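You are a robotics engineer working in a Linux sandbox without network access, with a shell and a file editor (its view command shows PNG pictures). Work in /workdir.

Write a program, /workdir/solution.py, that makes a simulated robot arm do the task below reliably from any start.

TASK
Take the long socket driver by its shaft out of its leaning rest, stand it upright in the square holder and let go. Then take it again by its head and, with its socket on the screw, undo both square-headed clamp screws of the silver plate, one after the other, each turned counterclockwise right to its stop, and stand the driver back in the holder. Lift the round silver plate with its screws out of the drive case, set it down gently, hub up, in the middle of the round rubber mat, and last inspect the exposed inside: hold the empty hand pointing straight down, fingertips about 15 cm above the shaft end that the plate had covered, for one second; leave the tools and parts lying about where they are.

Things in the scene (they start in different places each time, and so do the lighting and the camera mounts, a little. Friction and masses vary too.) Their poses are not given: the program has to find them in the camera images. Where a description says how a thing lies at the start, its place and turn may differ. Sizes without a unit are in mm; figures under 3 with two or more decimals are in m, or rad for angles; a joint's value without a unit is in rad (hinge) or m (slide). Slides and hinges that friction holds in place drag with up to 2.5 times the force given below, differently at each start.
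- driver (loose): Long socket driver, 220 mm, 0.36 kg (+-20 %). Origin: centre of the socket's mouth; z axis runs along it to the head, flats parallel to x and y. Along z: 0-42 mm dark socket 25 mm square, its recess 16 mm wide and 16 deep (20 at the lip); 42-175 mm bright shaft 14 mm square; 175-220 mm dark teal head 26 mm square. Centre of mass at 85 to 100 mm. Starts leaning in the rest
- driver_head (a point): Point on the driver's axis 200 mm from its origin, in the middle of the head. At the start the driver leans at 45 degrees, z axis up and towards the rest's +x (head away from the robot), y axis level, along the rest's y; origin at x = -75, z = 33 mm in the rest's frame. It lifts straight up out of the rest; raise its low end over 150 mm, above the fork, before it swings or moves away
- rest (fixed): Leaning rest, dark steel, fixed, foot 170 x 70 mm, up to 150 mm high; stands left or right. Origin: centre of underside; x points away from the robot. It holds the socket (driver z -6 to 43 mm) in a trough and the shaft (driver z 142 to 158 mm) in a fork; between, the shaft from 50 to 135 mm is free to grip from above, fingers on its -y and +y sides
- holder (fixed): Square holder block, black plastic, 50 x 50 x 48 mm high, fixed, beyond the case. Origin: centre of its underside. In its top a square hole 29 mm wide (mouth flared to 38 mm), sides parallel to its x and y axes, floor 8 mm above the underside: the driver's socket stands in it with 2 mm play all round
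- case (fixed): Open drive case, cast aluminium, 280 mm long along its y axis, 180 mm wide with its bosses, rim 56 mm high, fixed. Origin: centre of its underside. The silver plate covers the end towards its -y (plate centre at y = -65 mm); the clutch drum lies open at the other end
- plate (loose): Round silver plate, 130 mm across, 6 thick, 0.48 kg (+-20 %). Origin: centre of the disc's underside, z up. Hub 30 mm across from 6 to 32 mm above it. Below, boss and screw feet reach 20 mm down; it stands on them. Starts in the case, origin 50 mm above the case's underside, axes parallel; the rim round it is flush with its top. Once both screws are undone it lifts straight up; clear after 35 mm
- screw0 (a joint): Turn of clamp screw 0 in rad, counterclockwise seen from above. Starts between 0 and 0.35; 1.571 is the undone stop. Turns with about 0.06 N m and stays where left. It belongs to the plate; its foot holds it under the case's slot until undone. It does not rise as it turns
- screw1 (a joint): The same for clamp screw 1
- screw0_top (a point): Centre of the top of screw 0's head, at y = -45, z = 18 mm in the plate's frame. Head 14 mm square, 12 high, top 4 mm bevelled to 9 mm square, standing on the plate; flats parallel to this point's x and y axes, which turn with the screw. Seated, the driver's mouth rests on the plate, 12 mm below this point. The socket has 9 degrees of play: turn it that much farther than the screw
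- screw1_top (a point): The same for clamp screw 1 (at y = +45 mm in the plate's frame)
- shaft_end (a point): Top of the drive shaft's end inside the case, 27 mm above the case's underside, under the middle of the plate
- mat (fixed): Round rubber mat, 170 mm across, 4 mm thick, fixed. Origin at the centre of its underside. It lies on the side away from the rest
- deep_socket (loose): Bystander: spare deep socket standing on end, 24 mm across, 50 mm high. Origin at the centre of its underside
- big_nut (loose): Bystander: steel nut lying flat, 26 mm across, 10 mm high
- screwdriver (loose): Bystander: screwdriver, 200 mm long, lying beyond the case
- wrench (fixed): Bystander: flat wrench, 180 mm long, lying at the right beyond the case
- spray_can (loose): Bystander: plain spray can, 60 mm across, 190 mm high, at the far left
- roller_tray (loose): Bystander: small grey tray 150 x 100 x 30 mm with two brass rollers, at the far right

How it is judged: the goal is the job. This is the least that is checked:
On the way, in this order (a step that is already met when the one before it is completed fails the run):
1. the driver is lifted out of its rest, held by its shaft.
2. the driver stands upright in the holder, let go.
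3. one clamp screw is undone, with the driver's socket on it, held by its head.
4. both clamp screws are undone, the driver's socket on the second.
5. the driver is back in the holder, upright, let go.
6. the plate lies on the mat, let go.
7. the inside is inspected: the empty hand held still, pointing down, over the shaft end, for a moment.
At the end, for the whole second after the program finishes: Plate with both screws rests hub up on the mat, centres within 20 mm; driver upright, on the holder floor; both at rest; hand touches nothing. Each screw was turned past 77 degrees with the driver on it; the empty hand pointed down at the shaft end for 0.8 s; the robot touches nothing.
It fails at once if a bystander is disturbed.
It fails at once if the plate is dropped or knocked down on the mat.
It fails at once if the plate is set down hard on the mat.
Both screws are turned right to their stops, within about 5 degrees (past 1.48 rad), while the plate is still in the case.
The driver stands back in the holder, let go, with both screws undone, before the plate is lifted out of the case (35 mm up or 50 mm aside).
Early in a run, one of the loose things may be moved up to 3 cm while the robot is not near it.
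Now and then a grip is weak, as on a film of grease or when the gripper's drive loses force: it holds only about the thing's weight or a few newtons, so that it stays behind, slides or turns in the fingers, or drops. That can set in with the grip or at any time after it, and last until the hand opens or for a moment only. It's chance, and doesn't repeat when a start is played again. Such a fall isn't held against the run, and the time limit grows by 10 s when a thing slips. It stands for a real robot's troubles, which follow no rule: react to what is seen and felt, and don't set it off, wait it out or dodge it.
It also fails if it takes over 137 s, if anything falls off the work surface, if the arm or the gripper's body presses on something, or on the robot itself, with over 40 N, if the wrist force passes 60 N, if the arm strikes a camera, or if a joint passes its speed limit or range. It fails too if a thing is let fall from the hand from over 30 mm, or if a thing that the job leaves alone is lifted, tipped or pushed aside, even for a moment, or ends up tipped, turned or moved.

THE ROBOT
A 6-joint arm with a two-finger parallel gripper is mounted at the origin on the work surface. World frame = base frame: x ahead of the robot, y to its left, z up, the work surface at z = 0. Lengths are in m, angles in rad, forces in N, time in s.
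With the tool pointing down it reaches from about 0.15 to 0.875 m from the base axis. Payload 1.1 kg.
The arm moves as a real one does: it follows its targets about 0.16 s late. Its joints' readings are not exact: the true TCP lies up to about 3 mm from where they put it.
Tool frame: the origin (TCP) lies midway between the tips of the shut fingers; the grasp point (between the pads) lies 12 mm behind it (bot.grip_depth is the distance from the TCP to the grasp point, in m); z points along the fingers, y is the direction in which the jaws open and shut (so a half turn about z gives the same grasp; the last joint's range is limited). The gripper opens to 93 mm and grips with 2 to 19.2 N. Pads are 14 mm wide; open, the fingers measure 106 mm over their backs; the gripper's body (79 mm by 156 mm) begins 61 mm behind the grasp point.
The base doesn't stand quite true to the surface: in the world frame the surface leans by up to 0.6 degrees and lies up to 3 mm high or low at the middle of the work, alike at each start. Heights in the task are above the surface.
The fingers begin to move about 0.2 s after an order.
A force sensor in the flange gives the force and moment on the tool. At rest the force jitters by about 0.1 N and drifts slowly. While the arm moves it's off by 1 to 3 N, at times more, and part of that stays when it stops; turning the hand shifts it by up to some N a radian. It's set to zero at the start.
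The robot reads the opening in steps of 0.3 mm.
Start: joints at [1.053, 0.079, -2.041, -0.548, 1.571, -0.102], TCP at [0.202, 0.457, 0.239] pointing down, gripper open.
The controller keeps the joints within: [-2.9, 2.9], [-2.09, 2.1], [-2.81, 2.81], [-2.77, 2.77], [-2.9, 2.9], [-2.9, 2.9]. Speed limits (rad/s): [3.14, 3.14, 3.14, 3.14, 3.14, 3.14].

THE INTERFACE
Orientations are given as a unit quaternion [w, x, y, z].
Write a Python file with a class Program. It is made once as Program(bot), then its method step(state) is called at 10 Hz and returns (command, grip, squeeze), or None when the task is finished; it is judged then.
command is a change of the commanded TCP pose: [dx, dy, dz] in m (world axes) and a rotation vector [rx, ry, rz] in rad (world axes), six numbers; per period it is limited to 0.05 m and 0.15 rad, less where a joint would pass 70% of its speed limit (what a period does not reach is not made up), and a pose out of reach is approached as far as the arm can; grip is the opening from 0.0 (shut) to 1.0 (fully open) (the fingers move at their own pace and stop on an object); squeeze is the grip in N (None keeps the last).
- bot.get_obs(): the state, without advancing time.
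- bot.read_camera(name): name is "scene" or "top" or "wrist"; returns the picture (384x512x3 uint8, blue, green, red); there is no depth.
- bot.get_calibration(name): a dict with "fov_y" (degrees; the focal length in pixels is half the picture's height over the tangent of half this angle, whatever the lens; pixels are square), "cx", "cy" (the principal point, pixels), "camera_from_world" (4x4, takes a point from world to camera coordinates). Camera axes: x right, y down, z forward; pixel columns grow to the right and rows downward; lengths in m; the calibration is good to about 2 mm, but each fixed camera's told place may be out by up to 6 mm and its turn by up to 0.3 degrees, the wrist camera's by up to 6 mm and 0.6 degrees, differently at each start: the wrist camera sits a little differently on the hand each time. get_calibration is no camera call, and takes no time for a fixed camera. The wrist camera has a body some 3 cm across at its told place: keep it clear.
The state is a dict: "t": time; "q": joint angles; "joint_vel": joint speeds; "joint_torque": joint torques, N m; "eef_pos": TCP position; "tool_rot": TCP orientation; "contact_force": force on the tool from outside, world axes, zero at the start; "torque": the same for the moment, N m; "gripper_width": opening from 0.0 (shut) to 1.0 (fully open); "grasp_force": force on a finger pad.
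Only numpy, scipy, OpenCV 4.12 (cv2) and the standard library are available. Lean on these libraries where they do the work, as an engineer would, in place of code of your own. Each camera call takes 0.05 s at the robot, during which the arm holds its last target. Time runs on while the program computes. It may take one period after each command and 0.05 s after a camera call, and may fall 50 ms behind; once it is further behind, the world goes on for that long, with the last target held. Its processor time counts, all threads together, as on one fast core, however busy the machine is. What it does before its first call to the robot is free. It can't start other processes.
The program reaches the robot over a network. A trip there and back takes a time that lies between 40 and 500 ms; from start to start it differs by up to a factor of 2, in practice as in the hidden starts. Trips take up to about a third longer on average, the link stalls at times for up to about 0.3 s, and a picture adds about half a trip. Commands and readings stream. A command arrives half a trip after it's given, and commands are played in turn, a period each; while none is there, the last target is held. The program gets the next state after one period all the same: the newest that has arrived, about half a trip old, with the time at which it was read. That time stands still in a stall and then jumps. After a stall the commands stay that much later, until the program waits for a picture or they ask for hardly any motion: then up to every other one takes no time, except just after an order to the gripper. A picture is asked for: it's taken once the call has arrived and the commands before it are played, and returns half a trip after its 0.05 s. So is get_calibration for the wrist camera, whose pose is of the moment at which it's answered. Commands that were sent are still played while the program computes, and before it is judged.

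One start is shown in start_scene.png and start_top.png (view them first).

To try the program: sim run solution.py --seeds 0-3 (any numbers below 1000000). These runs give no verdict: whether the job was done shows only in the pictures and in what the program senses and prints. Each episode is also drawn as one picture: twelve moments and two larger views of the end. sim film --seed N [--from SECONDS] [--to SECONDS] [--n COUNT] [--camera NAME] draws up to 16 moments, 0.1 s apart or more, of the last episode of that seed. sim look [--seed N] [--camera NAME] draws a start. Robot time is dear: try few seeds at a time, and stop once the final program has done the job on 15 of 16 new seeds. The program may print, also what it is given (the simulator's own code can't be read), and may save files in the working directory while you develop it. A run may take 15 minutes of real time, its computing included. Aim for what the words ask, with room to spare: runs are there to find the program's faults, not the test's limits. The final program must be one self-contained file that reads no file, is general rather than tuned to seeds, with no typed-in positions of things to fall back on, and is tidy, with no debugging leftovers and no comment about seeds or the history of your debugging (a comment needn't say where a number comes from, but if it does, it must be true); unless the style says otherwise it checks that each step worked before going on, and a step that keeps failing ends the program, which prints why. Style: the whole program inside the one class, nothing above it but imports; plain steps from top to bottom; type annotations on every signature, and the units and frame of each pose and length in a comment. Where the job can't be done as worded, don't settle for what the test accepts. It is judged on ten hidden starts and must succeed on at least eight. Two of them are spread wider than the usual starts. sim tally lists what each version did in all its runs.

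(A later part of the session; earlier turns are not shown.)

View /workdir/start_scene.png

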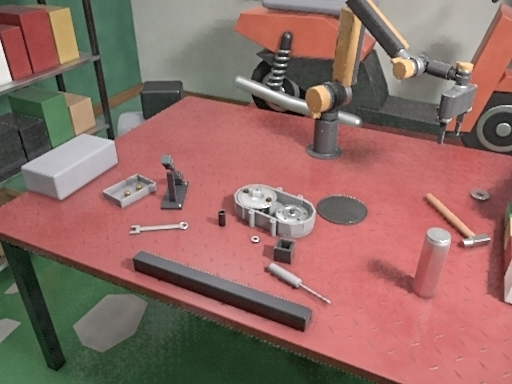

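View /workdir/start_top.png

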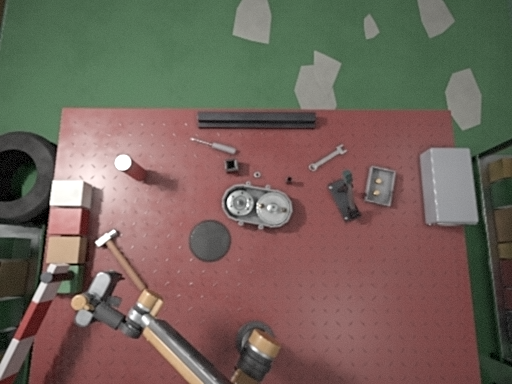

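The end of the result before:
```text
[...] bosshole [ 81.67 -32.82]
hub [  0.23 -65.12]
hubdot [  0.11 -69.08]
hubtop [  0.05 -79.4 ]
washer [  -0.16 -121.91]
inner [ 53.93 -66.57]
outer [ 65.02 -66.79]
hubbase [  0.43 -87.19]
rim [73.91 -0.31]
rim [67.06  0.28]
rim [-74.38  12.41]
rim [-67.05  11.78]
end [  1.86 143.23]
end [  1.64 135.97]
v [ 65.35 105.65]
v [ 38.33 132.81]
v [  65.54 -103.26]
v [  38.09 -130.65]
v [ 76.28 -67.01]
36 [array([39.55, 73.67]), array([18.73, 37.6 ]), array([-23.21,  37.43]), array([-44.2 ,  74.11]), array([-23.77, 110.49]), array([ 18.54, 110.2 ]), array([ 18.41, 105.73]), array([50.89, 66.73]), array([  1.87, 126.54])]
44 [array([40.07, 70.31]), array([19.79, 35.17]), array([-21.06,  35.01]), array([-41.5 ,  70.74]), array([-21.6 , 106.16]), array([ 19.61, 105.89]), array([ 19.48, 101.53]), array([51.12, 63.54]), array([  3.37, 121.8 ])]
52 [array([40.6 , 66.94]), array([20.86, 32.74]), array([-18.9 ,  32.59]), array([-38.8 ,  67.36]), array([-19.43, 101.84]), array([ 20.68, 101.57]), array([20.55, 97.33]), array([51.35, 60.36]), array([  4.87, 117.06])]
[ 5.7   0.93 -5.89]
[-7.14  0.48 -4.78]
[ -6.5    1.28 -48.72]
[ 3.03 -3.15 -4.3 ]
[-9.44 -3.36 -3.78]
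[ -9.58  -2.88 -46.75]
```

```bash
cd /workdir; cat > vis.py <<'E'
import itertools
from types import SimpleNamespace
from typing import Any, Generator, Iterable, Sequence

import cv2
import numpy as np
from scipy.optimize import least_squares
from scipy.spatial.transform import Rotation


class Program:
    OPENING = 0.093
    # ---- geometry
    @staticmethod
    def frame(x: float = 0.0, y: float = 0.0, z: float = 0.0,
              rx: float = 0.0, ry: float = 0.0, rz: float = 0.0) -> np.ndarray:
        pose = np.eye(4)
        pose[:3, :3] = cv2.Rodrigues(np.array([rx, ry, rz], float))[0]
        pose[:3, 3] = x, y, z
        return pose

    @staticmethod
    def carry(pose: np.ndarray, points: np.ndarray) -> np.ndarray:
        return points @ np.swapaxes(pose[..., :3, :3], -1, -2) + pose[..., None, :3, 3]

    @staticmethod
    def line(corners: Sequence, spacing: float = 3.0) -> np.ndarray:
        samples = []
        for start, end in itertools.pairwise(np.array(corners, float)):
            length = np.linalg.norm(end - start)
            count = max(2, round(length / spacing))
            points = start + np.outer((np.arange(count) + 1) / (count + 1), end - start)
            samples.append(np.stack([points, points + 0.1 * (end - start) / length], 1))
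        return np.concatenate(samples) / 1000

    @staticmethod
    def circle(x: float, y: float, z: float, radius: float, count: int) -> np.ndarray:
        angle = np.linspace(0, 2 * np.pi, count, endpoint=False)[:, None] + [0, 0.005]
        return np.stack([x + radius * np.cos(angle), y + radius * np.sin(angle), z + 0 * angle], -1) / 1000

    def square(self, half: float, z: float, spacing: float = 3.0) -> np.ndarray:
        return self.line([(half * a, half * b, z) for a, b in ((1, 1), (-1, 1), (-1, -1), (1, -1), (1, 1))], spacing)

    def prism(self, half: float, low: float, high: float, spacing: float = 3.0) -> np.ndarray:
        sides = [self.line([(a, b, low), (a, b, high)], spacing) for a in (-half, half) for b in (-half, half)]
        return np.concatenate([self.square(half, low), self.square(half, high), *sides])

    def build_models(self, G=None) -> None:
        g=dict(bx=81,by0=50,by1=-30,bz=56,br=9,bh=3.3,dy=69,dz=47,dr=40,dh=4.2,ri=53,ro=65,wr=12,wz=6,hd=4,hz=32,ho=25,hm=19,hzz=48,
               fy=46.5,fx=-7,ft=-.5,fr=-43,o0=53,o1=57,ox0=7.5,ox1=7.5,rim=73,rimi=66,rv=75.3)
        g.update(G or {}); self.g=g; g=SimpleNamespace(**g)
        arc = np.radians(np.arange(0, 181, 30))
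        rim = [self.line([(g.rv * np.cos(a), end * (66 + g.rv * np.sin(a)), 56) for a in arc], 12) for end in (-1, 1)]
        walls = [self.line([(x, -60, 56), (x, 60, 56)], 12) for x in (-g.rim, -g.rimi, g.rimi, g.rim)]
        bosses = [self.circle(x, y, g.bz, r, 10) for x in (-g.bx, g.bx) for y in (g.by0, g.by1) for r in (g.bh, g.br)]
        drum = [self.circle(g.dr * np.cos(a), g.dy + g.dr * np.sin(a), g.dz, g.dh, 10) for a in np.radians(np.arange(0, 360, 60))]
        plate = [self.circle(0, 0, 6, g.ro, 40), self.circle(0, 0, 6, g.ri, 30), self.circle(0, 0, g.hz, g.hd, 20),
                 self.circle(0, -45, g.wz, g.wr, 20), self.circle(0, 45, g.wz, g.wr, 20)]
        driver = [self.prism(12.5, 0, 42), self.prism(7, 42, 175, 5), self.prism(13, 175, 220)]
        fingers = [part for side in (-1, 1) for part in (
            self.line([(6, side * g.fy, g.ft), (g.fx, side * g.fy, g.ft), (g.fx, side * g.fy, g.fr)], 1.5),
            self.line([(g.fx, side * (g.fy+.5), g.fr), (g.fx, side * (g.fy+3), g.fr)], .6),
            self.line([(g.ox0, side * g.o0, -2), (g.ox1, side * g.o1, -38)], 2))]
        self.edges = {
            "case": np.concatenate(bosses + drum + walls),
            "rim": np.concatenate(rim + bosses[1::2] + walls[::3] + [self.circle(0, g.dy, g.dz, r, 20) for r in (29, 50)]),
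            "plate": np.concatenate(plate),
            "screw": np.concatenate([self.square(4.5, 0, 1.5), self.square(7, -4, 1.5)]),
            "holder": np.concatenate([self.prism(g.ho, 0, g.hzz, 6), self.square(g.hm, g.hzz)]),
            "mat": self.circle(0, 0, 4, 85, 60),
            "driver": np.concatenate(driver),
            "rest": self.line([(85, 35, 6), (-85, 35, 6), (-85, -35, 6), (85, -35, 6), (85, 35, 6)], 6),
            "fingers": np.concatenate(fingers)}
        self.solids = {"driver": [(12.5, 12.5, 0, 42), (7, 7, 42, 175), (13, 13, 175, 220)],
                       "holder": [(25, 25, 0, 48)], "screw": []}

    def view(self, name, image, calibration, tool=None, gap=0.093):
        colour = cv2.GaussianBlur(image.astype(np.float32), (0, 0), 0.6)
        dx, dy = (cv2.Sobel(colour, cv2.CV_32F, *order, scale=1 / 8) for order in ((1, 0), (0, 1)))
        xx, yy, xy = (cv2.transform(a * b, np.ones((1, 3))) for a, b in ((dx, dx), (dy, dy), (dx, dy)))
        grain = np.dstack([xx - yy, 2 * xy]) / (xx + yy + 60)[..., None]
        return SimpleNamespace(image=image, colour=colour, grain=grain, tool=tool, gap=gap,
                               focal=192 / np.tan(np.radians(calibration["fov_y"]) / 2),
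                               centre=np.array([calibration["cx"], calibration["cy"]]),
                               fixed=np.linalg.inv(calibration["camera_from_world"]) if tool is None else None)

    def camera(self, view):
        return view.fixed if view.tool is None else view.tool @ self.pose["camera"]

    def project(self, view, pose, points):
        seen = self.carry(np.linalg.inv(self.camera(view)) @ pose, points)
        return view.centre + view.focal * seen[..., :2] / np.maximum(seen[..., 2:], 0.01)

    def placed(self, view, name):
        return view.tool if name == "fingers" else self.pose[name]

    def visible(self, view, name, margin=0.003):
        edges, pose = self.edges[name], self.placed(view, name)
        pixels = self.project(view, pose, edges[:, 0])
        keep = np.all((pixels > 4) & (pixels < [507, 379 if view.tool is None else 335]), 1)
        boxes = [(self.pose[other], np.array([[-a, -b, low], [a, b, high]]) / 1000, -0.0004 if other == name else 0.001)
                 for other in self.solids if other in self.pose for a, b, low, high in self.solids[other]]
        if view.tool is not None and name != "fingers":
            for side in (-1, 1):
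                for half, back, low, high in ((0.007, 0.009, -0.045, 0.0), (0.010, 0.020, -0.080, -0.038)):
                    inner, outer = side * (view.gap / 2 + margin), side * (view.gap / 2 + back)
                    boxes.append((view.tool, np.sort([[-half, inner, low], [half, outer, high]], 0), margin))
        for base, (low, high), grow in boxes:
            inverse = np.linalg.inv(base)
            eye = (inverse @ self.camera(view))[:3, 3]
            rays = self.carry(inverse @ pose, edges[:, 0]) - eye + 1e-12
            hits = np.stack([(low - grow - eye) / rays, (high + grow - eye) / rays])
            enter, leave = hits.min(0).max(1), hits.max(0).min(1)
            keep &= (enter > leave) | (enter > 1) | (leave < 0)
        return edges[keep]

    @staticmethod
    def sample(image, pixels):
        pixels = pixels.astype(np.float32)
        return cv2.remap(image, pixels, None, cv2.INTER_LINEAR)

    def agreement(self, view, edges, poses, blur):
        grain = cv2.GaussianBlur(view.grain, (0, 0), blur)
        edges = edges[::len(edges) // 130 + 1].astype(np.float32)
        relative = (np.linalg.inv(self.camera(view)) @ poses).astype(np.float32)
        relative[:, :2] = view.focal * relative[:, :2] + view.centre[:, None] * relative[:, 2:3]
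        scores = []
        for part in np.array_split(relative, len(poses) // 1000 + 1):
            ends = [(part[:, :3].reshape(-1, 4) @ np.c_[edges[:, i], np.ones(len(edges), np.float32)].T).reshape(len(part), 3, -1) for i in (0, 1)]
            (u, v), (u2, v2) = ((end[:, 0] / end[:, 2], end[:, 1] / end[:, 2]) for end in ends)
            du, dv = u2 - u, v2 - v
            found = cv2.remap(grain, u, v, cv2.INTER_LINEAR)
            scores.append(((found[..., 0] * (dv * dv - du * du) - found[..., 1] * 2 * du * dv) / (du * du + dv * dv + 1e-9)).mean(1))
        return np.concatenate(scores)

    @staticmethod
    def frames(offsets):
        poses = np.tile(np.eye(4), (len(offsets), 1, 1))
        poses[:, :3, :3] = Rotation.from_rotvec(offsets[:, 3:]).as_matrix()
        poses[:, :3, 3] = offsets[:, :3]
        return poses

    def search(self, view, name, span, step, blur=1.2, pivot=None):
        axes = [np.linspace(-s, s, 2 * round(s / d) + 1) if s else [0.0] for s, d in zip(span, step)]
        moves = self.frames(np.stack(np.meshgrid(*axes), -1).reshape(-1, 6))
        pivot = self.pose[name] if pivot is None else pivot
        poses = pivot @ moves @ (np.linalg.inv(pivot) @ self.pose[name])
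        scores = self.agreement(view, self.visible(view, name), poses, blur)
        self.pose[name] = poses[np.argmax(scores)]
        return scores.max()

    def match(self, view, name, reach):
        edges = self.visible(view, name)
        if len(edges) < 2:
            return np.zeros((0, 3)), np.zeros((0, 2)), np.zeros((0, 2)), np.zeros(0)
        pixels = self.project(view, self.placed(view, name), edges)
        along = pixels[:, 1] - pixels[:, 0]
        normal = along[:, ::-1] * [1, -1] / (np.linalg.norm(along, axis=1, keepdims=True) + 1e-12)
        offsets = np.arange(-reach - 1, reach + 1.01, 0.5)
        profile = self.sample(view.colour, pixels[:, :1] + offsets[:, None] * normal[:, None])
        slope = np.linalg.norm(profile[:, 2:] - profile[:, :-2], axis=2)
        before, here, after, offsets = slope[:, :-2], slope[:, 1:-1], slope[:, 2:], offsets[2:-2]
        merit = np.sqrt(here) * ((here >= before) & (here > after) & (here > 7)) * np.exp(-(offsets / reach) ** 2)
        best = np.arange(len(edges)), merit.argmax(1)
        shift = offsets[best[1]] + 0.25 * (before - after)[best] / np.minimum((before - 2 * here + after)[best], -1e-6)
        found = merit[best] > 0
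        shift = np.where(found, shift, 0)
        return edges[:, 0], pixels[:, 0] + shift[:, None] * normal, normal, found * np.minimum(here[best] / 25, 1) ** .5

    def fit(self, sightings, slack, prior=None, reaches=(4, 2.5, 2)):
        start = {name: self.pose[name] for name in slack} | (prior or {})
        sigma = np.array(list(slack.values()), float)

        def misfit(values, matches):
            for name, offset in zip(slack, values.reshape(-1, 6) * sigma):
                self.pose[name] = start[name] @ self.frame(*offset)
            errors = np.concatenate([weight * ((self.project(view, self.placed(view, name), points) - target) * normal).sum(1)
                                     for (view, name), (points, target, normal, weight) in zip(sightings, matches)])
            return np.r_[errors / (1 + (errors / 0.5) ** 2) ** 0.35, values]

        values = np.zeros(sigma.size)
        for reach in reaches:
            matches = [self.match(view, name, reach) for view, name in sightings]
            values = least_squares(misfit, values, args=(matches,), max_nfev=5).x
            misfit(values, matches)
        support = []
        for view, name in sightings:
            *_, weight = self.match(view, name, 1.0)
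            support.append(np.sum(weight > 0) / max(len(weight), 20))
        return support

    def redness(self, view):
        blue, green, red = np.moveaxis(view.colour, 2, 0)
        return (red - green) / (red + green + 20)

    def find(self, view, name, height, radius, yaws, clear=()):
        cell = 0.006
        xs, ys = np.meshgrid(np.arange(0.1, 0.95, cell), np.arange(-0.7, 0.7, cell))
        ground = np.stack([xs, ys, 0 * xs + height], -1)
        solid = np.abs(self.sample(self.redness(view), self.project(view, np.eye(4), ground))) < 0.1
        depth = cv2.distanceTransform(cv2.morphologyEx(solid.astype(np.uint8), cv2.MORPH_CLOSE, np.ones((3, 3))), cv2.DIST_L2, 5) * cell
        free = (depth > radius) & (np.hypot(xs, ys) > 0.25) & (np.hypot(xs, ys) < 0.85) & (np.abs(ys) < 0.6)
        for other, distance in clear:
            free &= np.hypot(xs - self.pose[other][0, 3], ys - self.pose[other][1, 3]) > distance
        poses = self.frames(np.array([(x, y, 0, 0, 0, yaw) for x, y in ground[free][:, :2] for yaw in yaws]))
        return poses
E
cat > t1.py <<'E'
import pickle,glob,numpy as np,cv2,time
from vis import *
np.set_printoptions(precision=2,suppress=True,linewidth=200)
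def pose(o):
    T=np.eye(4);T[:3,:3]=Rotation.from_quat(o['tool_rot'],scalar_first=True).as_matrix();T[:3,3]=o['eef_pos'];return T
def vec(T): return np.r_[T[:3,3]*1e3,np.degrees(Rotation.from_matrix(T[:3,:3]).as_rotvec())]
def draw(p,v,names,s=2):
    o=cv2.resize(v.image,None,fx=s,fy=s,interpolation=cv2.INTER_CUBIC)
    for n in names:
        for u in p.project(v,p.placed(v,n),p.visible(v,n)[:,0]): cv2.circle(o,tuple(np.round(((u+.5)*s-.5)*16).astype(int)),12,(0,255,255),-1,cv2.LINE_AA,4)
    return o
P=[pickle.load(open(f,'rb')) for f in sorted(glob.glob('d/p1_*'))]
def coarse(p,v):
    F=p.frame; lean=F(-.075,0,.033,0,np.pi/4,0)
    def pick(name,poses,edges):
        t=time.process_time();s=p.agreement(v,edges,poses,.7);b=poses[s.argmax()]
        far=np.linalg.norm(poses[:,:2,3]-b[:2,3],axis=1)>.04
        print(name,len(poses),vec(b),s.max().round(2),s[far].max().round(2) if far.any() else None,round(time.process_time()-t,2));p.pose[name]=b
    pick('case',p.find(v,'case',.056,.055,np.radians(np.arange(-180,180,6))),np.concatenate([p.edges['rim'],p.carry(F(0,-.065,.05),p.edges['plate'])]))
    p.pose['plate']=p.pose['case']@F(0,-.065,.05)
    pick('mat',p.find(v,'mat',0,.065,[0],[('case',.15)]),p.edges['mat'])
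    pick('holder',p.find(v,'holder',.048,.015,np.radians(np.arange(-45,45,10)),[('case',.11),('mat',.1)]),np.concatenate([p.square(25,48),p.square(16,44)]))
    pick('rest',p.find(v,'rest',0,.018,np.radians(np.arange(-75,76,5)),[('case',.15),('mat',.2)]),np.concatenate([p.edges['rest'],p.carry(lean,p.edges['driver'][::5])]))
    p.pose['driver']=p.pose['rest']@lean
if __name__=='__main__':
  out=[]
  for log,pics in P:
    p=Program();p.build_models();p.pose={}
    v=p.view('top',pics[0][1],pics[0][2]);coarse(p,v)
    out.append(draw(p,v,['case','plate','mat','holder','rest','driver'],4)[450:1100,400:1800])
  cv2.imwrite('d/m.png',cv2.resize(np.vstack([np.hstack(out[:2]),np.hstack(out[2:])]),None,fx=.7,fy=.7,interpolation=cv2.INTER_AREA))
E
OMP_NUM_THREADS=1 python3 t1.py
```

View /workdir/d/m.png

```text
case 18300 [478.  32.   0.   0.   0. -12.] 0.47 0.2 0.02
mat 18 [ 562. -262.    0.    0.    0.    0.] 0.81 None 0.0
holder 9783 [652.  86.   0.   0.   0.   5.] 0.54 0.38 0.02
rest 19809 [490. 368.   0.   0.   0.   5.] 0.4 0.32 0.02
case 17220 [532. -52.   0.   0.   0.  12.] 0.48 0.15 0.02
mat 18 [ 544. -352.    0.    0.    0.    0.] 0.8 None 0.0
holder 7569 [700. -28.   0.   0.   0.   5.] 0.58 0.35 0.01
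rest 12989 [460. 188.   0.   0.   0.   5.] 0.4 0.27 0.01
case 17520 [448. -76.   0.   0.   0. -12.] 0.5 0.18 0.02
mat 18 [ 538. -358.    0.    0.    0.    0.] 0.79 None 0.0
holder 8586 [610.  -4.   0.   0.   0.  15.] 0.52 0.42 0.01
rest 14291 [460. 224.   0.   0.   0.  15.] 0.37 0.27 0.01
case 19860 [508.  26.   0.   0.   0.   0.] 0.44 0.2 0.02
mat 22 [448. 350.   0.   0.   0.   0.] 0.86 None 0.0
holder 10053 [688.  92.   0.   0.   0.  15.] 0.54 0.4 0.02
rest 22196 [ 532. -364.    0.    0.    0.   10.] 0.38 0.29 0.02
```

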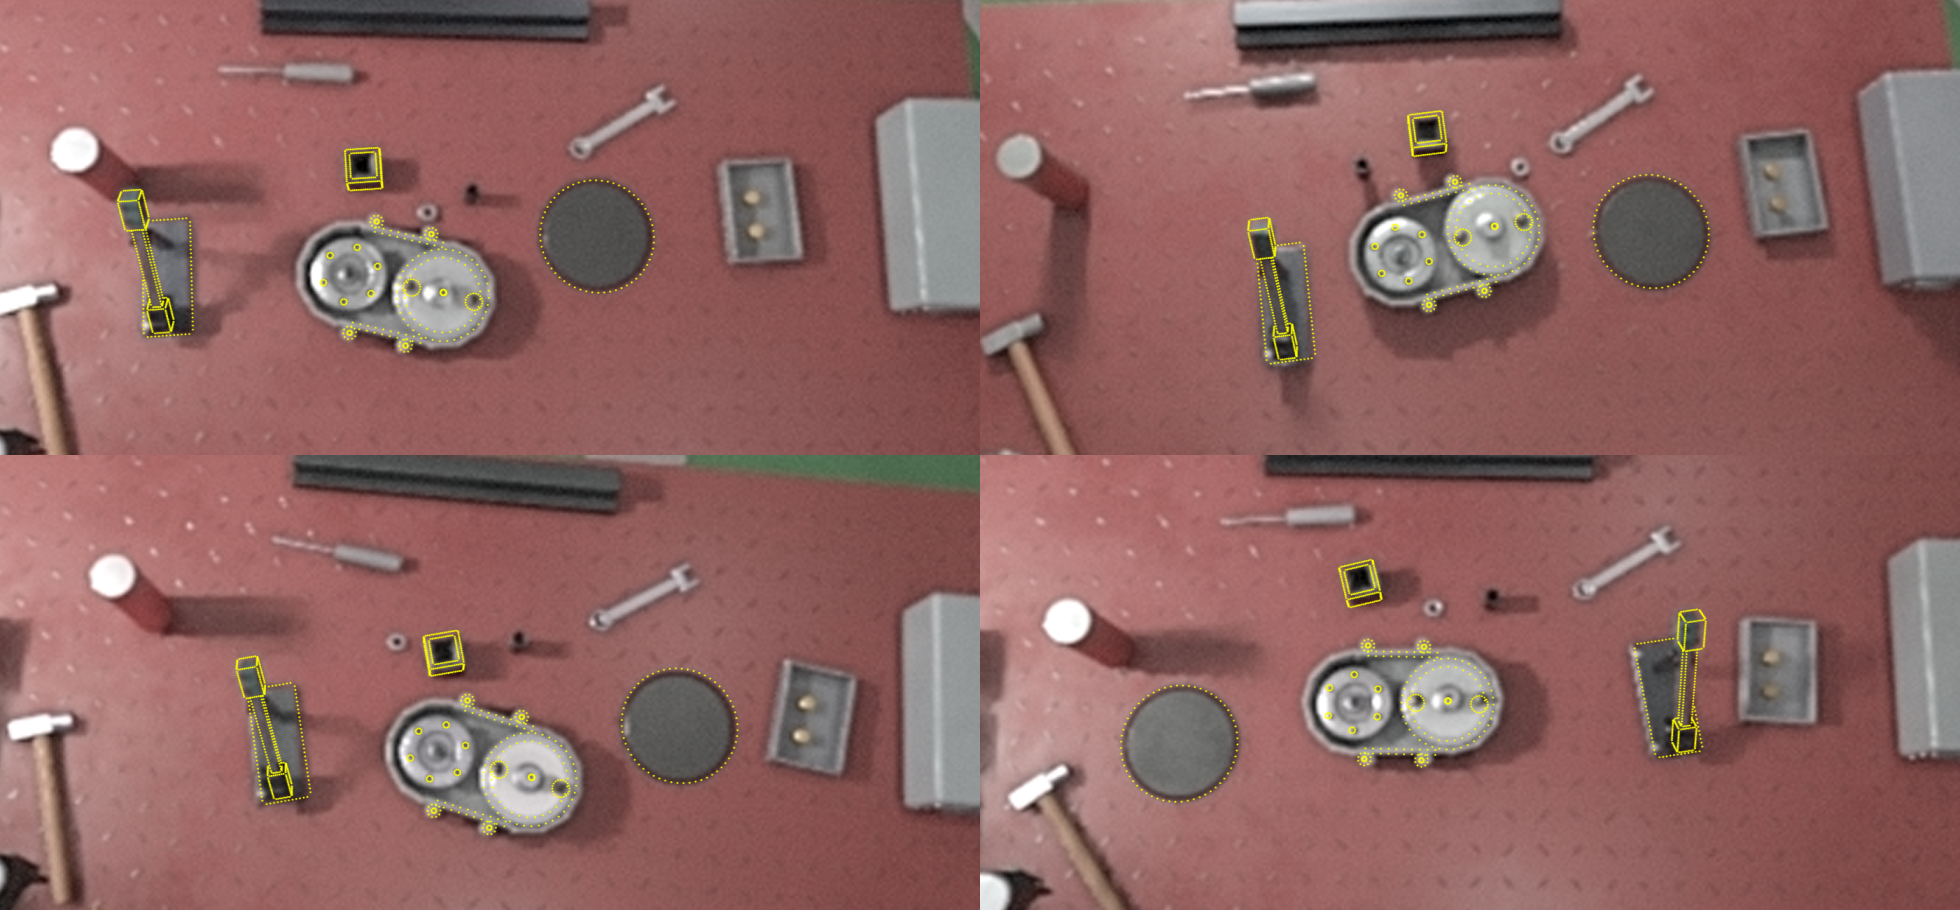

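```bash
cd /workdir; cat vis.py > probe2.py; cat >> probe2.py <<'E'
Vis=Program
import pickle,time
Ro=Rotation
E
sed -n '/^def coarse/,/^    p.pose\[.driver.\]/p' t1.py | sed 's/print(name.*round(time.process_time()-t,2));//' >> probe2.py
sed -n '3,/def run/p' probe1.py | sed 's/class Program:/class Program(Vis):/' >> probe2.py
cat >> probe2.py <<'E'
        s.pic('top'); s.pic('scene'); s.pic('wrist')
        s.build_models(); s.pose={}; coarse(s,s.view('top',s.pics[0][1],s.pics[0][2]))
        c=s.pose['case'][:3,3]; h=s.pose['holder'][:3,3]; pl=s.pose['plate'][:3,3]; r=s.pose['rest']; ry=np.arctan2(r[1,0],r[0,0])
        m=c*.7+h*.3
        for p,y,t in [((m[0],m[1],.26),1.45,0),((m[0],m[1],.26),-1.45,0),((pl[0]-.02,pl[1],.13),0,0),((h[0]-.02,h[1],.13),0,0),((h[0]-.06,h[1],.18),0,.92),((h[0]-.06,h[1],.25),0,0),((r[0,3]+.0,r[1,3],.24),ry,.14)]:
            yield from s.move(np.array(p),s.down(y,t),w=1.3); yield from s.wait(3); s.pic('wrist')
        pickle.dump((s.log,s.pics),open('d/p2_%d.pkl'%int(time.time()*1000),'wb'))
E
sed -n '/def step/,$p' probe1.py >> probe2.py; sim run probe2.py --seeds 5-10
python3 -c "
import pickle,glob,numpy as np,cv2
P=[pickle.load(open(f,'rb')) for f in sorted(glob.glob('d/p2_*'))]
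cv2.imwrite('d/m.png',np.vstack([np.hstack([p[1][i][1] for i in (3,5,7,9)]) for p in P[:4]]))
for c,im,k,o,o2,t in P[0][1]: print(o['t'],np.abs(o['joint_vel']).max(),(o['eef_pos']-o2['eef_pos'])*1e3,o['q']-o2['q'])
"
```

View /workdir/d/m.png

```text
seed 5: stopped at 1.72 s: the program stopped with an error, or used up its computing time (1.72 s)
  peaks (forces smoothed over 0.04 s; joint_speed as a share of its limit): {'wrist_N': 0.04, 'joint_speed': 0.0}
  printed:
    Traceback (most recent call last):
    TypeError: float() argument must be a string or a real number, not 'dict'
seed 6: stopped at 1.68 s: the program stopped with an error, or used up its computing time (1.68 s)
  peaks (forces smoothed over 0.04 s; joint_speed as a share of its limit): {'wrist_N': 0.04, 'joint_speed': 0.0}
  printed:
    Traceback (most recent call last):
    TypeError: float() argument must be a string or a real number, not 'dict'
seed 7: stopped at 1.67 s: the program stopped with an error, or used up its computing time (1.67 s)
  peaks (forces smoothed over 0.04 s; joint_speed as a share of its limit): {'wrist_N': 0.04, 'joint_speed': 0.0}
  printed:
    Traceback (most recent call last):
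    TypeError: float() argument must be a string or a real number, not 'dict'
seed 8: stopped at 1.97 s: the program stopped with an error, or used up its computing time (1.97 s)
  peaks (forces smoothed over 0.04 s; joint_speed as a share of its limit): {'wrist_N': 0.04, 'joint_speed': 0.0}
  printed:
    Traceback (most recent call last):
    TypeError: float() argument must be a string or a real number, not 'dict'
seed 9: stopped at 1.49 s: the program stopped with an error, or used up its computing time (1.49 s)
  peaks (forces smoothed over 0.04 s; joint_speed as a share of its limit): {'wrist_N': 0.04, 'joint_speed': 0.0}
  printed:
    Traceback (most recent call last):
    TypeError: float() argument must be a string or a real number, not 'dict'
seed 10: stopped at 1.84 s: the program stopped with an error, or used up its computing time (1.84 s)
  peaks (forces smoothed over 0.04 s; joint_speed as a share of its limit): {'wrist_N': 0.04, 'joint_speed': 0.0}
  printed:
    Traceback (most recent call last):
    TypeError: float() argument must be a string or a real number, not 'dict'
6 run
Traceback (most recent call last):
  File "<string>", line 4, in <module>
    cv2.imwrite('d/m.png',np.vstack([np.hstack([p[1][i][1] for i in (3,5,7,9)]) for p in P[:4]]))
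                          ~~~~~~~~~^^^^^^^^^^^^^^^^^^^^^^^^^^^^^^^^^^^^^^^^^^^^^^^^^^^^^^^^^^^^^
ValueError: need at least one array to concatenate
```

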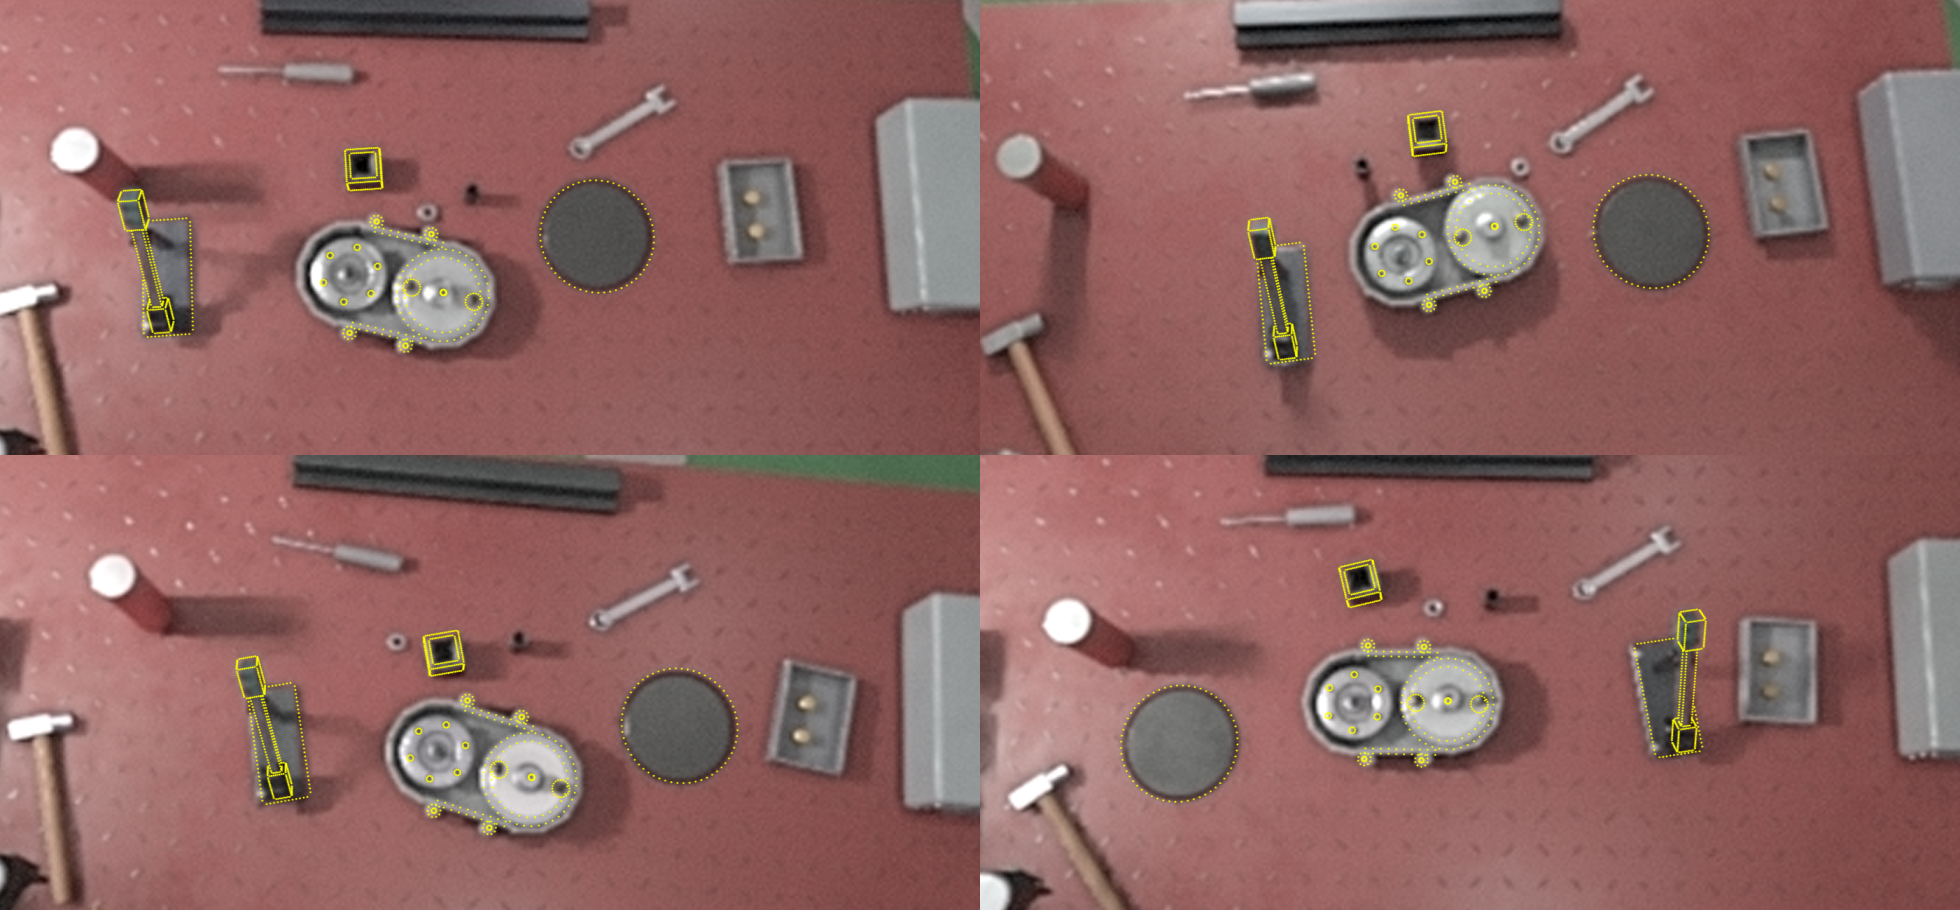

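```bash
cd /workdir; sed -i 's/self.g=g;/self.G=g;/' vis.py probe2.py; sim run probe2.py --seeds 5-9
python3 -c "
import pickle,glob,numpy as np,cv2
np.set_printoptions(precision=4,suppress=True,linewidth=200)
P=[pickle.load(open(f,'rb')) for f in sorted(glob.glob('d/p2_*'))]
cv2.imwrite('d/m.png',np.vstack([np.hstack([p[1][i][1] for i in (3,5,7,9)]) for p in P[:4]]))
for c,im,k,o,o2,t in P[0][1]: print(o['t'],np.abs(o['joint_vel']).max(),(o['eef_pos']-o2['eef_pos'])*1e3,o['q']-o2['q'])
"
```

View /workdir/d/m.png

```text
seed 5: ran (24.52 s, 0.09 s of it while the program computed)
  peaks (forces smoothed over 0.04 s; joint_speed as a share of its limit): {'wrist_N': 0.63, 'joint_speed': 0.7}
seed 6: ran (25.97 s, 0.09 s of it while the program computed)
  peaks (forces smoothed over 0.04 s; joint_speed as a share of its limit): {'wrist_N': 0.64, 'joint_speed': 0.52}
seed 7: ran (24.13 s, 0.17 s of it while the program computed)
  peaks (forces smoothed over 0.04 s; joint_speed as a share of its limit): {'wrist_N': 0.69, 'joint_speed': 0.69}
seed 8: ran (24.36 s, 0.11 s of it while the program computed)
  peaks (forces smoothed over 0.04 s; joint_speed as a share of its limit): {'wrist_N': 0.85, 'joint_speed': 0.67}
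seed 9: ran (24.07 s, 0.1 s of it while the program computed)
  peaks (forces smoothed over 0.04 s; joint_speed as a share of its limit): {'wrist_N': 0.91, 'joint_speed': 0.68}
seed 5 drawn, picture: /workdir/pics/film_16_5.png
seed 6 drawn, picture: /workdir/pics/film_16_6.png
seed 7 drawn, picture: /workdir/pics/film_16_7.png
seed 8 drawn, picture: /workdir/pics/film_16_8.png
seed 9 drawn, picture: /workdir/pics/film_16_9.png
5 run
0.4417 0.0006705997402792814 [0. 0. 0.] [0. 0. 0. 0. 0. 0.]
0.8917 0.0007822868552861994 [0. 0. 0.] [0. 0. 0. 0. 0. 0.]
1.325 0.0009863298712836088 [ 0.0044 -0.0091 -0.0119] [-0.  0. -0.  0.  0.  0.]
4.875 0.0018612877210858142 [-0.0845  0.1469  0.0988] [ 0.0003 -0.0003 -0.0002 -0.0001  0.     -0.    ]
9.2833 0.0029742145523838845 [ 0.0263 -0.0694  0.0235] [-0.0002 -0.      0.     -0.      0.0001 -0.0001]
12.05 0.002420291422637502 [0.1565 0.1324 0.1893] [ 0.0004 -0.0002  0.0004  0.0002 -0.0001  0.0002]
14.1167 0.0036186606372612014 [-0.1415 -0.1707 -0.152 ] [-0.0003 -0.     -0.0005 -0.0002  0.0002 -0.    ]
16.3 0.004588442555462326 [0.2035 0.0078 0.4002] [-0.     -0.0006  0.0004  0.0003  0.      0.0002]
18.425 0.006148690797222817 [-0.3406  0.2359 -0.319 ] [ 0.0005 -0.0001 -0.001  -0.0004 -0.0002  0.    ]
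22.7667 0.002710419338060202 [-0.0479  0.0574  0.2157] [ 0.     -0.0005 -0.0004 -0.0001 -0.     -0.    ]
```

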